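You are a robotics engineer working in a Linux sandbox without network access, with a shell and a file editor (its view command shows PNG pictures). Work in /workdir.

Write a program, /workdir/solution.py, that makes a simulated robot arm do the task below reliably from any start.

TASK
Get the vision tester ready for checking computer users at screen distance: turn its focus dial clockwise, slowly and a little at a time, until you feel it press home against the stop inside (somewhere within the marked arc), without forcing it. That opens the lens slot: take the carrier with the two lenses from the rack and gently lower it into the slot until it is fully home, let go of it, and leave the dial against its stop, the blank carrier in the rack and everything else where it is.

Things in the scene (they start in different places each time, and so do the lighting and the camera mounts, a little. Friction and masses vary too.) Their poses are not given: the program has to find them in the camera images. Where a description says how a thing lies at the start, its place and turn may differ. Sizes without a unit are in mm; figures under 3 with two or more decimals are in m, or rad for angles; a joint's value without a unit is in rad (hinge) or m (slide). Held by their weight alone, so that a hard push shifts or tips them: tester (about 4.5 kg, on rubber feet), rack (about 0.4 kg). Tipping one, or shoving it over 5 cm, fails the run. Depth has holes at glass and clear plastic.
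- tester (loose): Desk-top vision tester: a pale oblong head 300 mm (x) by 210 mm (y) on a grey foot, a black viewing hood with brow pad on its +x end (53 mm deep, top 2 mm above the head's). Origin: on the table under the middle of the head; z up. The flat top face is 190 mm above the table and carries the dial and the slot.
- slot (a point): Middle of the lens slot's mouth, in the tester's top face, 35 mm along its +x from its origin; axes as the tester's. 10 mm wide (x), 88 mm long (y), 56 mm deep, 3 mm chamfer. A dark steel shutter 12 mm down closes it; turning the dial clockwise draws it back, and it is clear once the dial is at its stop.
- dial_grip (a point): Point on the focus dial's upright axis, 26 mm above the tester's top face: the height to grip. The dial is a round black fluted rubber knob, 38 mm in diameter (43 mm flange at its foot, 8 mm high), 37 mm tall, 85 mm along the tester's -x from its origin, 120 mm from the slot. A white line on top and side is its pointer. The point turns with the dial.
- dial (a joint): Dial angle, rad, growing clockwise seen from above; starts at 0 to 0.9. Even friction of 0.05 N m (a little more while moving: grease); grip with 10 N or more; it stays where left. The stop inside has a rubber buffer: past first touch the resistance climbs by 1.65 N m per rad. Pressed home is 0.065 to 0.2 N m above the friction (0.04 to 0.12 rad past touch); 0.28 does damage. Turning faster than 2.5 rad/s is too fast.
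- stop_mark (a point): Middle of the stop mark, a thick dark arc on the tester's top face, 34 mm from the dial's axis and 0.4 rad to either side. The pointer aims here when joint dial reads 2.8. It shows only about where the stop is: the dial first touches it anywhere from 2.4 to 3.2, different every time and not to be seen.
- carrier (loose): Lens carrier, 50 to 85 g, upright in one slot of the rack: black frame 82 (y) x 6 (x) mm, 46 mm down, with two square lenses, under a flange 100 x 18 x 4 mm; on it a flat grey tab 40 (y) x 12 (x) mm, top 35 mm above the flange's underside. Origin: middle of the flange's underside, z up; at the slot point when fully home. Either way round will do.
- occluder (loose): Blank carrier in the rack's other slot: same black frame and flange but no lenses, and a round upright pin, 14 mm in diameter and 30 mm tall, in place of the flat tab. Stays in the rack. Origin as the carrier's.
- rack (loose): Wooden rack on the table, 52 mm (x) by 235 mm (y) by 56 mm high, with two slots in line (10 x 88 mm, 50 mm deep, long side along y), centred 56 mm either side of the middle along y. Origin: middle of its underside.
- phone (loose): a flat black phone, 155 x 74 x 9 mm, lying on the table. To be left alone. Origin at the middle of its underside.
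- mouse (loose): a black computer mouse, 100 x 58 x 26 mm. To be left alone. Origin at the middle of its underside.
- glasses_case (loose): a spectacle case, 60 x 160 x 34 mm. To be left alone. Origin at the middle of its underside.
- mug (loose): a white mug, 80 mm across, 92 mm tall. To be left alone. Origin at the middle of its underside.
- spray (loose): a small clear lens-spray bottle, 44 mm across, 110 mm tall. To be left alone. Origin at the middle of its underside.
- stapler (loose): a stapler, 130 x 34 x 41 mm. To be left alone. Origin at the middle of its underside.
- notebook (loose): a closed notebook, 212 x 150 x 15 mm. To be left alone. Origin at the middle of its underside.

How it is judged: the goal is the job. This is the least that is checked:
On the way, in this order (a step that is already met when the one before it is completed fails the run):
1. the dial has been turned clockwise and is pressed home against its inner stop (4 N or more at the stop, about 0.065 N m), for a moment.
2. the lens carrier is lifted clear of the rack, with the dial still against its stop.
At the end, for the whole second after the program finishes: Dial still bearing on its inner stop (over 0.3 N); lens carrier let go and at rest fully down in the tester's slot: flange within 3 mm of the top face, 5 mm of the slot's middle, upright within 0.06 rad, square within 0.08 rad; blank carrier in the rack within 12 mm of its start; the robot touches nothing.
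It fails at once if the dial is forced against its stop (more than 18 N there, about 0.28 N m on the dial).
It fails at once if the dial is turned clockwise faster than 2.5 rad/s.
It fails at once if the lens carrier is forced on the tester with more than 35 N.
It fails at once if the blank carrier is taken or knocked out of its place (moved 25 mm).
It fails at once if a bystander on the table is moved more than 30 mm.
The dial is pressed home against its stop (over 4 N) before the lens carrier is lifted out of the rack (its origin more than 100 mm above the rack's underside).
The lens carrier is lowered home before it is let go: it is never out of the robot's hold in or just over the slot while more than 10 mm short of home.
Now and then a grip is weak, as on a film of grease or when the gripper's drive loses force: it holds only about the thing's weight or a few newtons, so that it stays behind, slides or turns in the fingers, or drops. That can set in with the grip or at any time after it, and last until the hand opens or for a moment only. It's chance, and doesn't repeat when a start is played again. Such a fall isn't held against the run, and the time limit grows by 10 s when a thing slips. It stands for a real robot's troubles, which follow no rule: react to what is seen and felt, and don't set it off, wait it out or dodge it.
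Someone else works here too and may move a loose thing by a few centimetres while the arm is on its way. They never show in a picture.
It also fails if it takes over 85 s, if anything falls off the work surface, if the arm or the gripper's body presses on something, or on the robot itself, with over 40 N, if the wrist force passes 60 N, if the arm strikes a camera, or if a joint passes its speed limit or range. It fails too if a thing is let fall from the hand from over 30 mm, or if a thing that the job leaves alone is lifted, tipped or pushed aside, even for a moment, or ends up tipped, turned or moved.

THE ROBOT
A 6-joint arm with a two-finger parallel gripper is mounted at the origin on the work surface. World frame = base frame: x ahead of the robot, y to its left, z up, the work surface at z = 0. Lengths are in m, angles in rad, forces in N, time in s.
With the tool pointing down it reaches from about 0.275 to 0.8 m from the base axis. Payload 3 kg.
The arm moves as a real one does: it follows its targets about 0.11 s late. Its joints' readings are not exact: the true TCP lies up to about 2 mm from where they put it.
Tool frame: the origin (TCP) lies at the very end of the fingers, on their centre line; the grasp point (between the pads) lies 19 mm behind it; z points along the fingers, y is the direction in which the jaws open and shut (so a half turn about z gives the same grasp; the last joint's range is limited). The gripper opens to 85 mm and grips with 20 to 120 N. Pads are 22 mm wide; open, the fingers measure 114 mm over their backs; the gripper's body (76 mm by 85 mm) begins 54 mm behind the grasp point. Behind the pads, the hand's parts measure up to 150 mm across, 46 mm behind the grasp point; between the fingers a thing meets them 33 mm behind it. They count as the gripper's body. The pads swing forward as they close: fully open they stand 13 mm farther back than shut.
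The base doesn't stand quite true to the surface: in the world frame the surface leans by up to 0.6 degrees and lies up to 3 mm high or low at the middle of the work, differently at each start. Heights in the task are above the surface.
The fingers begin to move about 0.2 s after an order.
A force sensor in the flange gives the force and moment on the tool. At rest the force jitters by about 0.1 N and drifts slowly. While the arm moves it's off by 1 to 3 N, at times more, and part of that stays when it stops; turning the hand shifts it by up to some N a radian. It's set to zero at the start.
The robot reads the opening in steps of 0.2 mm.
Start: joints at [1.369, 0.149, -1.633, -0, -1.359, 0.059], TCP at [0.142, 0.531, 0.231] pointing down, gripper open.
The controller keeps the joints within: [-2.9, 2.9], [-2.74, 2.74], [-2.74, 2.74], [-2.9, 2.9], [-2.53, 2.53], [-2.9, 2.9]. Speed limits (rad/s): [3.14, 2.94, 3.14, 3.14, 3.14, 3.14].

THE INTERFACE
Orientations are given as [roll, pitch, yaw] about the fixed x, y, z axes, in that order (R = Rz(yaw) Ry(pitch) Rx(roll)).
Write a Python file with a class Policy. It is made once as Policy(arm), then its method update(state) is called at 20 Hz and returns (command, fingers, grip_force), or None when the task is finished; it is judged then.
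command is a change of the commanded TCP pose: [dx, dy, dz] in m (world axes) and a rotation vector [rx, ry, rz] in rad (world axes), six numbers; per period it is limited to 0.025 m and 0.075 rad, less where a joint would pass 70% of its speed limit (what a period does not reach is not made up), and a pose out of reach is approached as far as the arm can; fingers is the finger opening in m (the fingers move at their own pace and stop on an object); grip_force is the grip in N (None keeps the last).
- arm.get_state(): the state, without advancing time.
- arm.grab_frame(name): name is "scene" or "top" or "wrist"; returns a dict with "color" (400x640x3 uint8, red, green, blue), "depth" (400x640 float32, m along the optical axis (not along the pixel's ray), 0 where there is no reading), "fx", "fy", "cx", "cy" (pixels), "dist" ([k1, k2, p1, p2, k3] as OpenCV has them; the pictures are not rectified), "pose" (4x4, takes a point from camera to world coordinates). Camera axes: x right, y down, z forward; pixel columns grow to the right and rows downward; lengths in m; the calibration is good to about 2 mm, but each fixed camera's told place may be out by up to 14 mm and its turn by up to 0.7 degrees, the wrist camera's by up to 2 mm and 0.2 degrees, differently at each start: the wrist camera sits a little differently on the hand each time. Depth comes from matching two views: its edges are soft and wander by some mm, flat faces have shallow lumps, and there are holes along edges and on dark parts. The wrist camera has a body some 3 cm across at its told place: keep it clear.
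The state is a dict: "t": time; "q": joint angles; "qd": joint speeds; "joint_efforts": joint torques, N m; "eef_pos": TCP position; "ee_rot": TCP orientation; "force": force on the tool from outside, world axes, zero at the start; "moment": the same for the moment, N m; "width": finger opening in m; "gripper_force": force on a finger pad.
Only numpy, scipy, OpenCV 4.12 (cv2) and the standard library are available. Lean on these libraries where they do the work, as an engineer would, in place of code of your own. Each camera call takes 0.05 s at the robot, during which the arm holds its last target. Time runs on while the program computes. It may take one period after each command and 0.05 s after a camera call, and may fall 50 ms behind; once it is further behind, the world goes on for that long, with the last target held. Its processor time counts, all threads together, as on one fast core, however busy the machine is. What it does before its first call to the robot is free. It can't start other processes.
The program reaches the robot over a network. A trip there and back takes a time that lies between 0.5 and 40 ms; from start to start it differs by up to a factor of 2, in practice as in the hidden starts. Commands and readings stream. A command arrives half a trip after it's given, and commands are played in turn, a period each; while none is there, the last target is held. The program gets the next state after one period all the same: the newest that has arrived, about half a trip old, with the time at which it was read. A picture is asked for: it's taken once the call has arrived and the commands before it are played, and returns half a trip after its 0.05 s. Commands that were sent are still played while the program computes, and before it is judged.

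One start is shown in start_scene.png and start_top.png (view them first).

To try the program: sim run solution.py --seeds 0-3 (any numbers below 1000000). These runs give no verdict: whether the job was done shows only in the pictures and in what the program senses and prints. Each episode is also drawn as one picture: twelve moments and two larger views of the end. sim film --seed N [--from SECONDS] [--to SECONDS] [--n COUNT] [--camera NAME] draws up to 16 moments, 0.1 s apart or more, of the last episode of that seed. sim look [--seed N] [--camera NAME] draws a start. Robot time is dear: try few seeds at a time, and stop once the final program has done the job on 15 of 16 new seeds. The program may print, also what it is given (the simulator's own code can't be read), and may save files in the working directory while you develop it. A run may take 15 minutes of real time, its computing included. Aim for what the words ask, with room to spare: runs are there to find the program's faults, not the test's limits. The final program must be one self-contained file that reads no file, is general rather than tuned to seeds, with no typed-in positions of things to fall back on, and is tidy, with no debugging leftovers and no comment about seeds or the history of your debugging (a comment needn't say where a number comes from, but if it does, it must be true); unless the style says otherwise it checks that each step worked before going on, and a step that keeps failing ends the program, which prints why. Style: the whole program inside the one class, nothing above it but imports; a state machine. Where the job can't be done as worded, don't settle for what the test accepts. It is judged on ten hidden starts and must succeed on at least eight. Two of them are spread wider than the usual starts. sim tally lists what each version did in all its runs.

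View /workdir/start_scene.png

View /workdir/start_top.png

```bash
cd /workdir; ls -la; sim --help; sim run --help; sim look --help; sim film --help; nproc; python3 -c "import matplotlib; print('mpl')"
```

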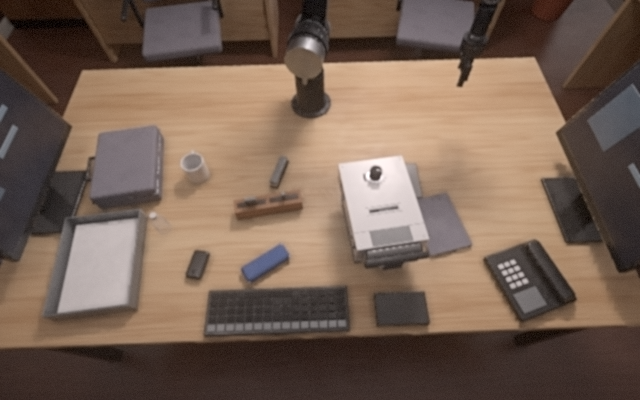

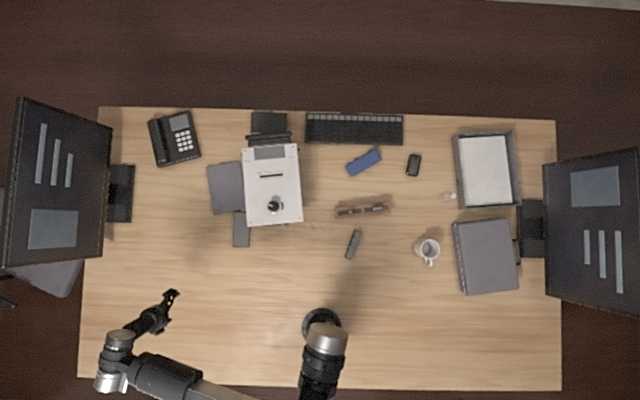

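```text
total 692
drwxr-xr-x  3 agent agent   4096 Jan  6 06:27 .
drwxr-xr-x 23 root  root    4096 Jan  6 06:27 ..
drwxr-xr-x  2 agent agent   4096 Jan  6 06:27 pics
-rw-r--r--  1 agent agent 325919 Jan  1  1970 start_scene.png
-rw-r--r--  1 agent agent 366188 Jan  1  1970 start_top.png
usage: sim [-h] {run,look,film,tally} ...

positional arguments:
  {run,look,film,tally}

options:
  -h, --help            show this help message and exit
usage: sim run [-h] [--seeds SEEDS] [--film] program

positional arguments:
  program

options:
  -h, --help     show this help message and exit
  --seeds SEEDS
  --film
usage: sim look [-h] [--seed SEED] [--camera CAMERA]

options:
  -h, --help       show this help message and exit
  --seed SEED
  --camera CAMERA
usage: sim film [-h] [--seed SEED] [--from START] [--to STOP] [--n N]
                [--camera CAMERA]

options:
  -h, --help       show this help message and exit
  --seed SEED
  --from START
  --to STOP
  --n N
  --camera CAMERA
4
Traceback (most recent call last):
  File "<string>", line 1, in <module>
    import matplotlib; print('mpl')
    ^^^^^^^^^^^^^^^^^
ModuleNotFoundError: No module named 'matplotlib'
```

```bash
cd /workdir; mkdir -p dev data; cat > dev/probe0.py <<'E'
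import numpy as np, pickle, time, os
class Policy:
    def __init__(s, arm):
        s.arm=arm
        st=arm.get_state(); print(st)
        fr={n:arm.grab_frame(n) for n in ("scene","top","wrist")}
        k=len(os.listdir('/workdir/data'))
        pickle.dump((st,fr),open('/workdir/data/s_%d.pkl'%time.time_ns(),'wb'))
        for n,f in fr.items(): print(n,{k:v for k,v in f.items() if k not in('color','depth')})
    def update(s,state): return None
E
time sim run dev/probe0.py --seeds 0-7 | head -120; ls data pics
```

```text
seed 0: ran (1.52 s)
  peaks (forces smoothed over 0.04 s; joint_speed as a share of its limit): {'wrist_N': 0.03, 'joint_speed': 0.0}
  printed:
    {'t': 0.0, 'q': array([ 1.36889845e+00,  1.49608288e-01, -1.63353931e+00,  8.13899156e-05,
           -1.35949863e+00,  5.88948020e-02]), 'qd': array([ 0.00098263, -0.00055213, -0.00204644, -0.00107829, -0.00205538,
           -0.00010141]), 'joint_efforts': array([-4.90723646e-03, -2.54486449e+01,  2.53106621e+01, -7.06510863e-01,
           -1.25746203e-02,  3.13849843e-03]), 'eef_pos': array([0.14172874, 0.53117131, 0.23075107]), 'ee_rot': array([-3.14157524e+00,  1.05643218e-03,  1.30998654e+00]), 'force': array([0., 0., 0.]), 'moment': array([-5.39419678e-05, -7.58980720e-04,  4.59115331e-04]), 'gripper_force': 0.0, 'width': 0.08537399999999999}
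    scene {'fx': 361.25314030156164, 'fy': 361.25314030156164, 'cx': 321.7052482533441, 'cy': 200.96019164658935, 'dist': array([-0.00097285,  0.        ,  0.        ,  0.        ,  0.        ]), 'pose': array([[ 3.53487233e-02,  8.68659288e-01, -4.94147254e-01,
             1.12337481e+00],
           [ 9.99254798e-01, -2.30515639e-02,  3.09592458e-02,
             5.18637732e-04],
           [ 1.55021694e-02, -4.94873385e-01, -8.68826804e-01,
             1.17864262e+00],
           [ 0.00000000e+00,  0.00000000e+00,  0.00000000e+00,
             1.00000000e+00]])}
    top {'fx': 309.66393001461483, 'fy': 309.66393001461483, 'cx': 317.9436268600218, 'cy': 196.11505032037252, 'dist': array([-0.03050895,  0.        ,  0.        ,  0.        ,  0.        ]), 'pose': array([[-0.01303643, -0.99647101,  0.08291914,  0.46026419],
           [-0.99990594,  0.01334493,  0.00316733,  0.01582329],
           [-0.00426271, -0.08287005, -0.99655125,  1.34043336],
           [ 0.        ,  0.        ,  0.        ,  1.        ]])}
    wrist {'fx': 355.23283860690634, 'fy': 355.23283860690634, 'cx': 312.5720686081303, 'cy': 204.29186649793874, 'dist': array([-0.04222407,  0.        ,  0.        ,  0.        ,  0.        ]), 'pose': array([[ 9.66049747e-01, -2.48645212e-01, -7.01672666e-02,
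             1.69216561e-01],
           [-2.58355855e-01, -9.30129556e-01, -2.60981345e-01,
             5.94065634e-01],
           [-3.72886737e-04,  2.70249086e-01, -9.62790368e-01,
             3.73996828e-01],
           [ 0.00000000e+00,  0.00000000e+00,  0.00000000e+00,
             1.00000000e+00]])}
seed 1: ran (1.52 s)
  peaks (forces smoothed over 0.04 s; joint_speed as a share of its limit): {'wrist_N': 0.02, 'joint_speed': 0.0}
  printed:
    {'t': 0.0, 'q': array([ 1.36890930e+00,  1.49606564e-01, -1.63354439e+00,  8.05100310e-05,
           -1.35950028e+00,  5.89012767e-02]), 'qd': array([-0.00050921,  0.00022008, -0.00142055,  0.00020943,  0.00140108,
            0.00222487]), 'joint_efforts': array([-2.16235376e-01, -3.45508028e+01,  2.01751971e+01, -7.20979563e-01,
            1.29683320e-02,  7.39645801e-03]), 'eef_pos': array([0.14172273, 0.53117026, 0.23074956]), 'ee_rot': array([-3.14157640e+00,  1.06137529e-03,  1.30999110e+00]), 'force': array([0., 0., 0.]), 'moment': array([0.00879702, 0.00586434, 0.00331481]), 'gripper_force': 0.0, 'width': 0.08537399999999999}
    scene {'fx': 361.25314030156164, 'fy': 361.25314030156164, 'cx': 321.7052482533441, 'cy': 200.96019164658935, 'dist': array([-0.00097285,  0.        ,  0.        ,  0.        ,  0.        ]), 'pose': array([[ 0.08198417,  0.85715856, -0.50848579,  1.13875358],
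           [ 0.99659851, -0.06622537,  0.04904693, -0.01138073],
           [ 0.00836634, -0.51077726, -0.85967238,  1.12522323],
           [ 0.        ,  0.        ,  0.        ,  1.        ]])}
    top {'fx': 309.66393001461483, 'fy': 309.66393001461483, 'cx': 317.9436268600218, 'cy': 196.11505032037252, 'dist': array([-0.03050895,  0.        ,  0.        ,  0.        ,  0.        ]), 'pose': array([[-0.01990525, -0.99620361,  0.08474753,  0.44383799],
           [-0.99977497,  0.02045483,  0.00562152,  0.03761822],
           [-0.00733367, -0.08461656, -0.9963866 ,  1.353297  ],
           [ 0.        ,  0.        ,  0.        ,  1.        ]])}
    wrist {'fx': 355.23283860690634, 'fy': 355.23283860690634, 'cx': 312.5720686081303, 'cy': 204.29186649793874, 'dist': array([-0.04222407,  0.        ,  0.        ,  0.        ,  0.        ]), 'pose': array([[ 9.66051839e-01, -2.48637267e-01, -7.01666193e-02,
             1.69212426e-01],
           [-2.58348030e-01, -9.30131642e-01, -2.60981655e-01,
             5.94065343e-01],
           [-3.74427395e-04,  2.70249215e-01, -9.62790331e-01,
             3.73998017e-01],
           [ 0.00000000e+00,  0.00000000e+00,  0.00000000e+00,
             1.00000000e+00]])}
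seed 2: ran (1.53 s)
  peaks (forces smoothed over 0.04 s; joint_speed as a share of its limit): {'wrist_N': 0.02, 'joint_speed': 0.0}
  printed:
    {'t': 0.0, 'q': array([ 1.36890213e+00,  1.49611708e-01, -1.63354065e+00,  8.08333842e-05,
           -1.35949964e+00,  5.89031878e-02]), 'qd': array([-0.00065499, -0.00090768,  0.00144999,  0.0009077 ,  0.00140813,
           -0.00153644]), 'joint_efforts': array([ 4.47188027e-02, -2.55131907e+01,  2.52948483e+01, -7.02902011e-01,
           -1.57606947e-02, -5.77833251e-03]), 'eef_pos': array([0.14172674, 0.53117076, 0.23074856]), 'ee_rot': array([-3.14157614e+00,  1.06216141e-03,  1.30998196e+00]), 'force': array([0., 0., 0.]), 'moment': array([-0.00013504,  0.00127801,  0.00096374]), 'gripper_force': 0.0, 'width': 0.08537399999999999}
    scene {'fx': 361.25314030156164, 'fy': 361.25314030156164, 'cx': 321.7052482533441, 'cy': 200.96019164658935, 'dist': array([-0.00097285,  0.        ,  0.        ,  0.        ,  0.        ]), 'pose': array([[ 0.02455575,  0.86881759, -0.49452301,  1.13787586],
           [ 0.99969189, -0.01954657,  0.01529916,  0.0116731 ],
           [ 0.00362595, -0.49474632, -0.86902988,  1.15438887],
           [ 0.        ,  0.        ,  0.        ,  1.        ]])}
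    top {'fx': 309.66393001461483, 'fy': 309.66393001461483, 'cx': 317.9436268600218, 'cy': 196.11505032037252, 'dist': array([-0.03050895,  0.        ,  0.        ,  0.        ,  0.        ]), 'pose': array([[ 0.01324902, -0.9954921 ,  0.09391459,  0.44867125],
           [-0.99978523, -0.01468567, -0.0146228 ,  0.04052576],
           [ 0.01593608, -0.09370068, -0.99547286,  1.36608992],
           [ 0.        ,  0.        ,  0.        ,  1.        ]])}
    wrist {'fx': 355.23283860690634, 'fy': 355.23283860690634, 'cx': 312.5720686081303, 'cy': 204.29186649793874, 'dist': array([-0.04222407,  0.        ,  0.        ,  0.        ,  0.        ]), 'pose': array([[ 9.66049276e-01, -2.48647043e-01, -7.01672619e-02,
             1.69221952e-01],
           [-2.58357616e-01, -9.30129123e-01, -2.60981142e-01,
             5.94065290e-01],
           [-3.72424593e-04,  2.70248890e-01, -9.62790423e-01,
             3.73996452e-01],
           [ 0.00000000e+00,  0.00000000e+00,  0.00000000e+00,
             1.00000000e+00]])}
seed 3: ran (1.5 s)
  peaks (forces smoothed over 0.04 s; joint_speed as a share of its limit): {'wrist_N': 0.02, 'joint_speed': 0.0}
  printed:
    {'t': 0.0, 'q': array([ 1.36889070e+00,  1.49609965e-01, -1.63354382e+00,  7.82871057e-05,
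           -1.35949435e+00,  5.88998864e-02]), 'qd': array([-0.00077252,  0.00092176,  0.00055876,  0.00113173, -0.00106653,
           -0.00120457]), 'joint_efforts': array([ 2.50230814e-01, -2.54601727e+01,  2.53134195e+01, -6.75192892e-01,
           -6.75045383e-03, -1.12542096e-03]), 'eef_pos': array([0.14173368, 0.53116943, 0.23074808]), 'ee_rot': array([-3.14157839e+00,  1.05815155e-03,  1.30997436e+00]), 'force': array([0., 0., 0.]), 'moment': array([-0.0069254 ,  0.00108471,  0.00527941]), 'gripper_force': 0.0, 'width': 0.08537399999999999}
    scene {'fx': 361.25314030156164, 'fy': 361.25314030156164, 'cx': 321.7052482533441, 'cy': 200.96019164658935, 'dist': array([-0.00097285,  0.        ,  0.        ,  0.        ,  0.        ]), 'pose': array([[ 0.03765401,  0.87368523, -0.48503227,  1.13024491],
           [ 0.99928491, -0.03459204,  0.01526606,  0.00271535],
           [-0.00344052, -0.48526026, -0.87436299,  1.15931792],
           [ 0.        ,  0.        ,  0.        ,  1.        ]])}
    top {'fx': 309.66393001461483, 'fy': 309.66393001461483, 'cx': 317.9436268600218, 'cy': 196.11505032037252, 'dist': array([-0.03050895,  0.        ,  0.        ,  0.        ,  0.        ]), 'pose': array([[ 0.02374511, -0.99729897,  0.06950499,  0.4496313 ],
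           [-0.99969841, -0.02325146,  0.00790294,  0.0297783 ],
           [-0.0062655 , -0.06967168, -0.9975503 ,  1.36272033],
           [ 0.        ,  0.        ,  0.        ,  1.        ]])}
    wrist {'fx': 355.23283860690634, 'fy': 355.23283860690634, 'cx': 312.5720686081303, 'cy': 204.29186649793874, 'dist': array([-0.04222407,  0.        ,  0.        ,  0.        ,  0.        ]), 'pose': array([[ 9.66047068e-01, -2.48655548e-01, -7.01675158e-02,
             1.69224676e-01],
           [-2.58365874e-01, -9.30126804e-01, -2.60981231e-01,
             5.94063143e-01],
           [-3.70256286e-04,  2.70249044e-01, -9.62790381e-01,
             3.73996919e-01],
           [ 0.00000000e+00,  0.00000000e+00,  0.00000000e+00,
             1.00000000e+00]])}
seed 4: ran (1.53 s)
  peaks (forces smoothed over 0.04 s; joint_speed as a share of its limit): {'wrist_N': 0.02, 'joint_speed': 0.0}
  printed:
    {'t': 0.0, 'q': array([ 1.36890740e+00,  1.49606250e-01, -1.63354352e+00,  8.41075177e-05,
           -1.35950009e+00,  5.88996950e-02]), 'qd': array([-0.00021714,  0.00072721, -0.00069243, -0.00106323, -0.00062868,
            0.00055587]), 'joint_efforts': array([-1.50501864e-01, -2.52476750e+01,  2.53794609e+01, -7.13702154e-01,
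           -6.85978390e-04, -4.36205245e-03]), 'eef_pos': array([0.14172272, 0.53117062, 0.23074998]), 'ee_rot': array([-3.14157281e+00,  1.06021409e-03,  1.30999003e+00]), 'force': array([0., 0., 0.]), 'moment': array([ 0.00122851, -0.00229773,  0.01075224]), 'gripper_force': 0.0, 'width': 0.08537399999999999}
    scene {'fx': 361.25314030156164, 'fy': 361.25314030156164, 'cx': 321.7052482533441, 'cy': 200.96019164658935, 'dist': array([-0.00097285,  0.        ,  0.        ,  0.        ,  0.        ]), 'pose': array([[ 0.04422608,  0.85100583, -0.52329067,  1.14528367],
           [ 0.99899466, -0.04151519,  0.01691593,  0.03075693],
           [-0.00732895, -0.52351271, -0.85198634,  1.16190386],
           [ 0.        ,  0.        ,  0.        ,  1.        ]])}
    top {'fx': 309.66393001461483, 'fy': 309.66393001461483, 'cx': 317.9436268600218, 'cy': 196.11505032037252, 'dist': array([-0.03050895,  0.        ,  0.        ,  0.        ,  0.        ]), 'pose': array([[ 0.00664628, -0.99593694,  0.08980774,  0.4432862 ],
           [-0.9998858 , -0.00539981,  0.01411519,  0.02500165],
           [-0.01357289, -0.08989129, -0.99585909,  1.35605278],
           [ 0.        ,  0.        ,  0.        ,  1.        ]])}
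    wrist {'fx': 355.23283860690634, 'fy': 355.23283860690634, 'cx': 312.5720686081303, 'cy': 204.29186649793874, 'dist': array([-0.04222407,  0.        ,  0.        ,  0.        ,  0.        ]), 'pose': array([[ 9.66051266e-01, -2.48639441e-01, -7.01667960e-02,
             1.69213723e-01],
           [-2.58350171e-01, -9.30131099e-01, -2.60981471e-01,
             5.94064739e-01],
           [-3.74031885e-04,  2.70249084e-01, -9.62790368e-01,
             3.73998160e-01],
           [ 0.00000000e+00,  0.00000000e+00,  0.00000000e+00,
             1.00000000e+00]])}
seed 5: ran (1.52 s)
data:
s_1799216866172768490.pkl
s_1799216866814447432.pkl
s_1799216867122677535.pkl
s_1799216867399924523.pkl
s_1799216874125659390.pkl
s_1799216874901800271.pkl
s_1799216875363739842.pkl
s_1799216875990459734.pkl

pics:

real	0m18.658s
user	0m0.060s
sys	0m0.018s
```

```bash
cd /workdir; cat > dev/mont.py <<'E'
import pickle,glob,cv2,numpy as np
fs=sorted(glob.glob('data/s_*.pkl'))
for n in('top','scene'):
    ims=[pickle.load(open(f,'rb'))[1][n]['color'][...,::-1] for f in fs]
    ims=[cv2.resize(i[40:360,130:510],None,fx=1.3,fy=1.3) for i in ims]
    cv2.imwrite(f'pics/m_{n}.png',np.vstack([np.hstack(ims[:4]),np.hstack(ims[4:8])]))
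fr=pickle.load(open(fs[0],'rb'))[1]
rows=[]
for n,f in fr.items():
    d=f['depth']; v=d[d>0]; lo,hi=np.percentile(v,[2,70])
    c=cv2.applyColorMap(np.clip((d-lo)/(hi-lo)*255,0,255).astype(np.uint8),cv2.COLORMAP_TURBO); c[d==0]=0
    rows.append(np.hstack([f['color'][...,::-1],c]))
cv2.imwrite('pics/d.png',np.vstack(rows))
E
python3 dev/mont.py
```

View /workdir/pics/m_top.png

View /workdir/pics/d.png

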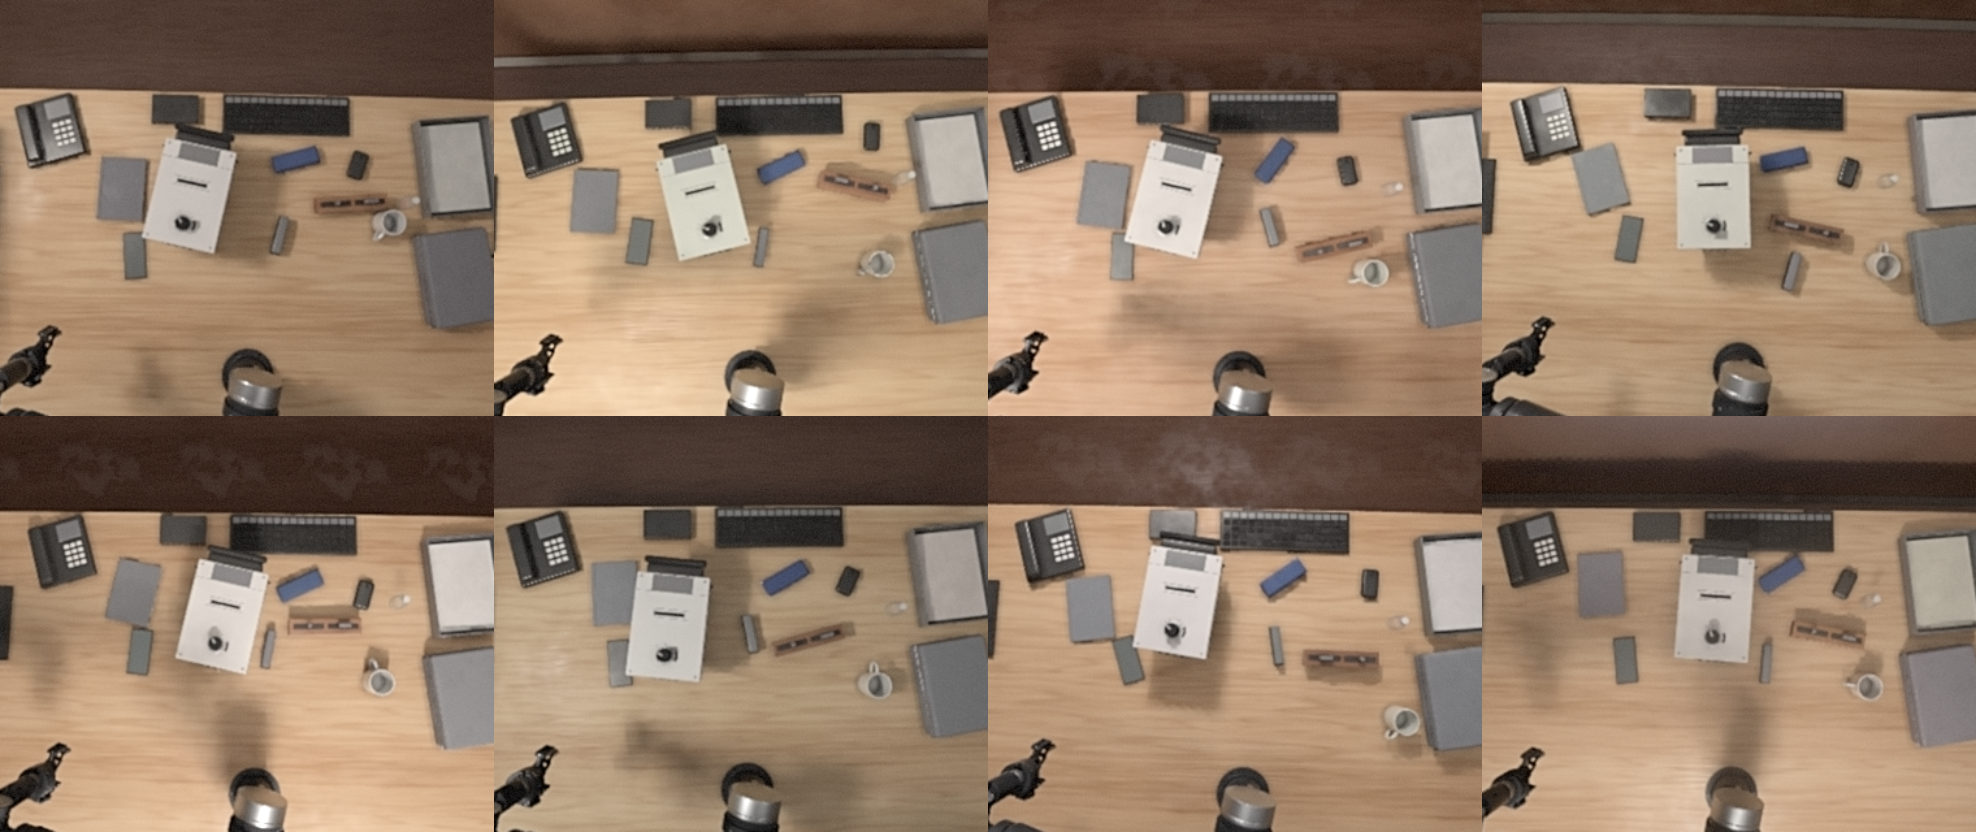

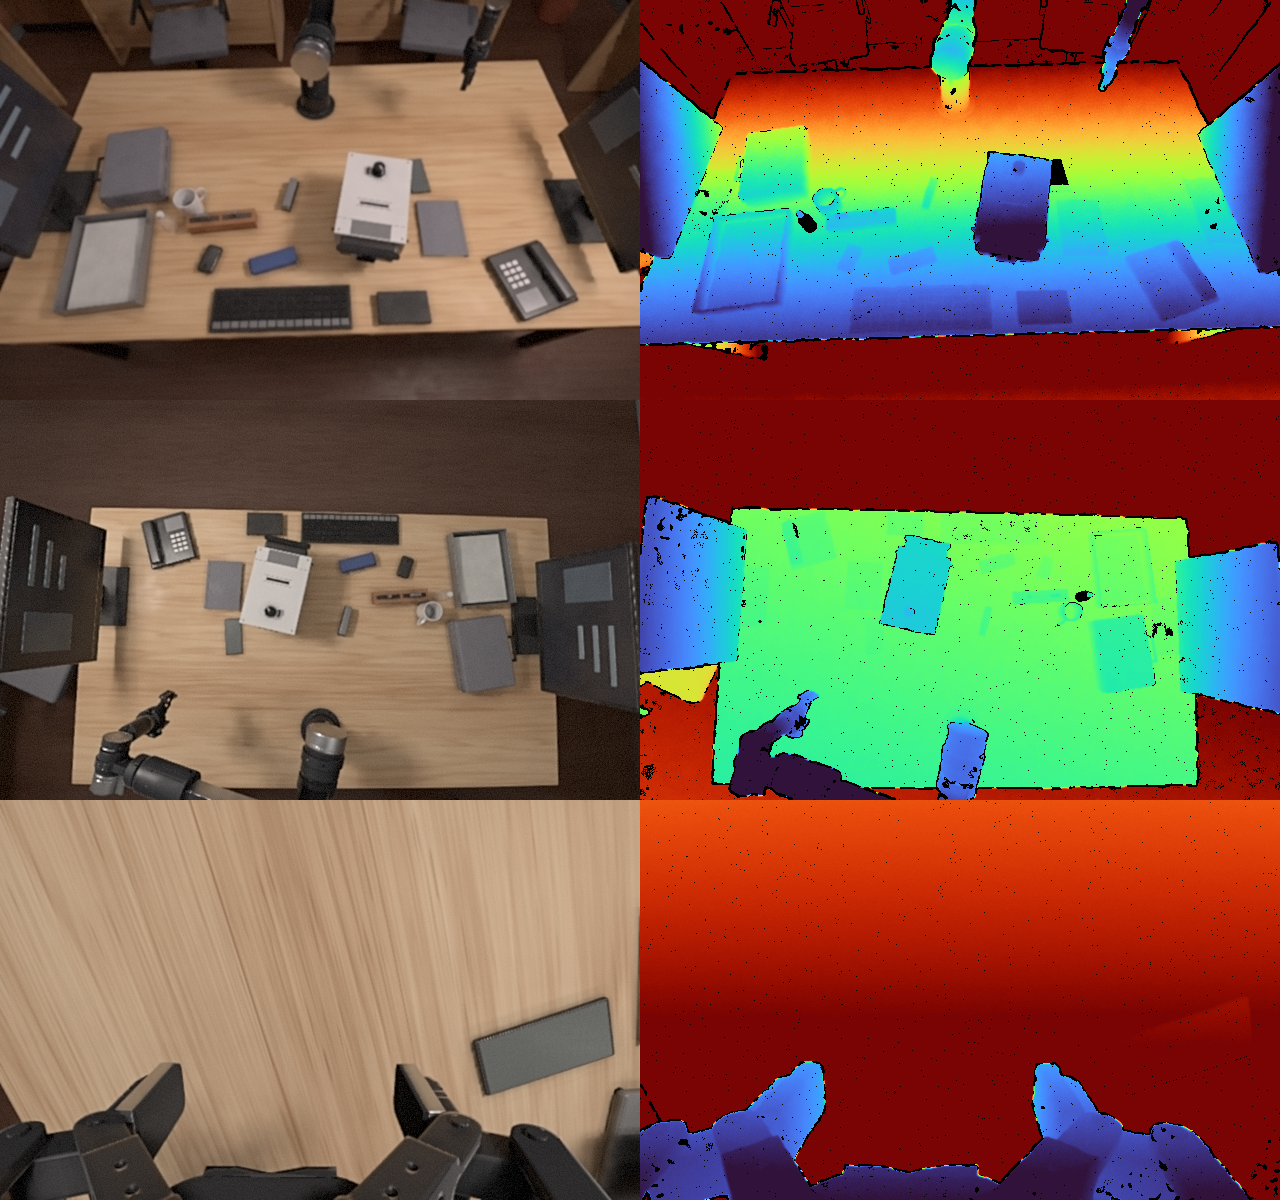

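```bash
cd /workdir; cat > dev/top.py <<'E'
import pickle,glob,cv2,numpy as np,time
def cloud(f):
    K=np.array([[f['fx'],0,f['cx']],[0,f['fy'],f['cy']],[0,0,1]])
    uv=np.stack(np.meshgrid(np.arange(640.),np.arange(400.)),-1).reshape(-1,1,2)
    r=cv2.undistortPoints(uv,K,np.array(f['dist'])).reshape(400,640,2)
    p=np.dstack([r,np.ones((400,640))])*f['depth'][...,None]
    return p@f['pose'][:3,:3].T+f['pose'][:3,3]
ims=[]
for fn in sorted(glob.glob('data/s_*.pkl')):
    f=pickle.load(open(fn,'rb'))[1]['top']; P=cloud(f); ok=f['depth']>0
    m=ok&(abs(P[...,2])<.03)&(P[...,0]>0)&(P[...,0]<.8)&(abs(P[...,1])<.6)
    Q=P[m]; k=np.ones(len(Q),bool)
    for t in(.01,.005,.004):
        c=np.linalg.lstsq(np.c_[Q[k,:2],np.ones(k.sum())],Q[k,2],rcond=None)[0]; k=abs(Q[:,2]-Q[:,:2]@c[:2]-c[2])<t
    h=P[...,2]-P[...,:2]@c[:2]-c[2]
    m=ok&(abs(h-.19)<.01)&(abs(P[...,1])<.5)&(P[...,0]>.25)
    print(c.round(4),P[m].mean(0).round(3),np.median(h[m]))
    im=cv2.applyColorMap(np.clip(h/.12*255,0,255).astype(np.uint8),cv2.COLORMAP_TURBO); im[~ok]=0
    ims.append(cv2.resize(im[110:290,220:480],None,fx=1.9,fy=1.9,interpolation=0))
cv2.imwrite('pics/d.png',np.vstack([np.hstack(ims[:4]),np.hstack(ims[4:8])]))
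E
python3 dev/top.py
```

View /workdir/pics/d.png

```text
[0.0063 0.0096 0.005 ] [0.6  0.18 0.2 ] 0.18964285878119538
[-0.0108  0.0102 -0.0027] [0.569 0.154 0.182] 0.1897188677664146
[-0.0031  0.0079  0.0057] [0.59  0.182 0.195] 0.18982861368778725
[ 0.0076 -0.0046  0.0026] [0.57  0.082 0.196] 0.18937761780254098
[-0.009  -0.     -0.0027] [0.578 0.104 0.181] 0.18918678815143097
[-0.0007  0.0097 -0.0069] [0.544 0.223 0.184] 0.18918844920356037
[ 0.013   0.0076 -0.0087] [0.611 0.196 0.19 ] 0.19001181997011113
[-0.0051 -0.0063  0.0079] [0.704 0.045 0.193] 0.18950419783711406
```

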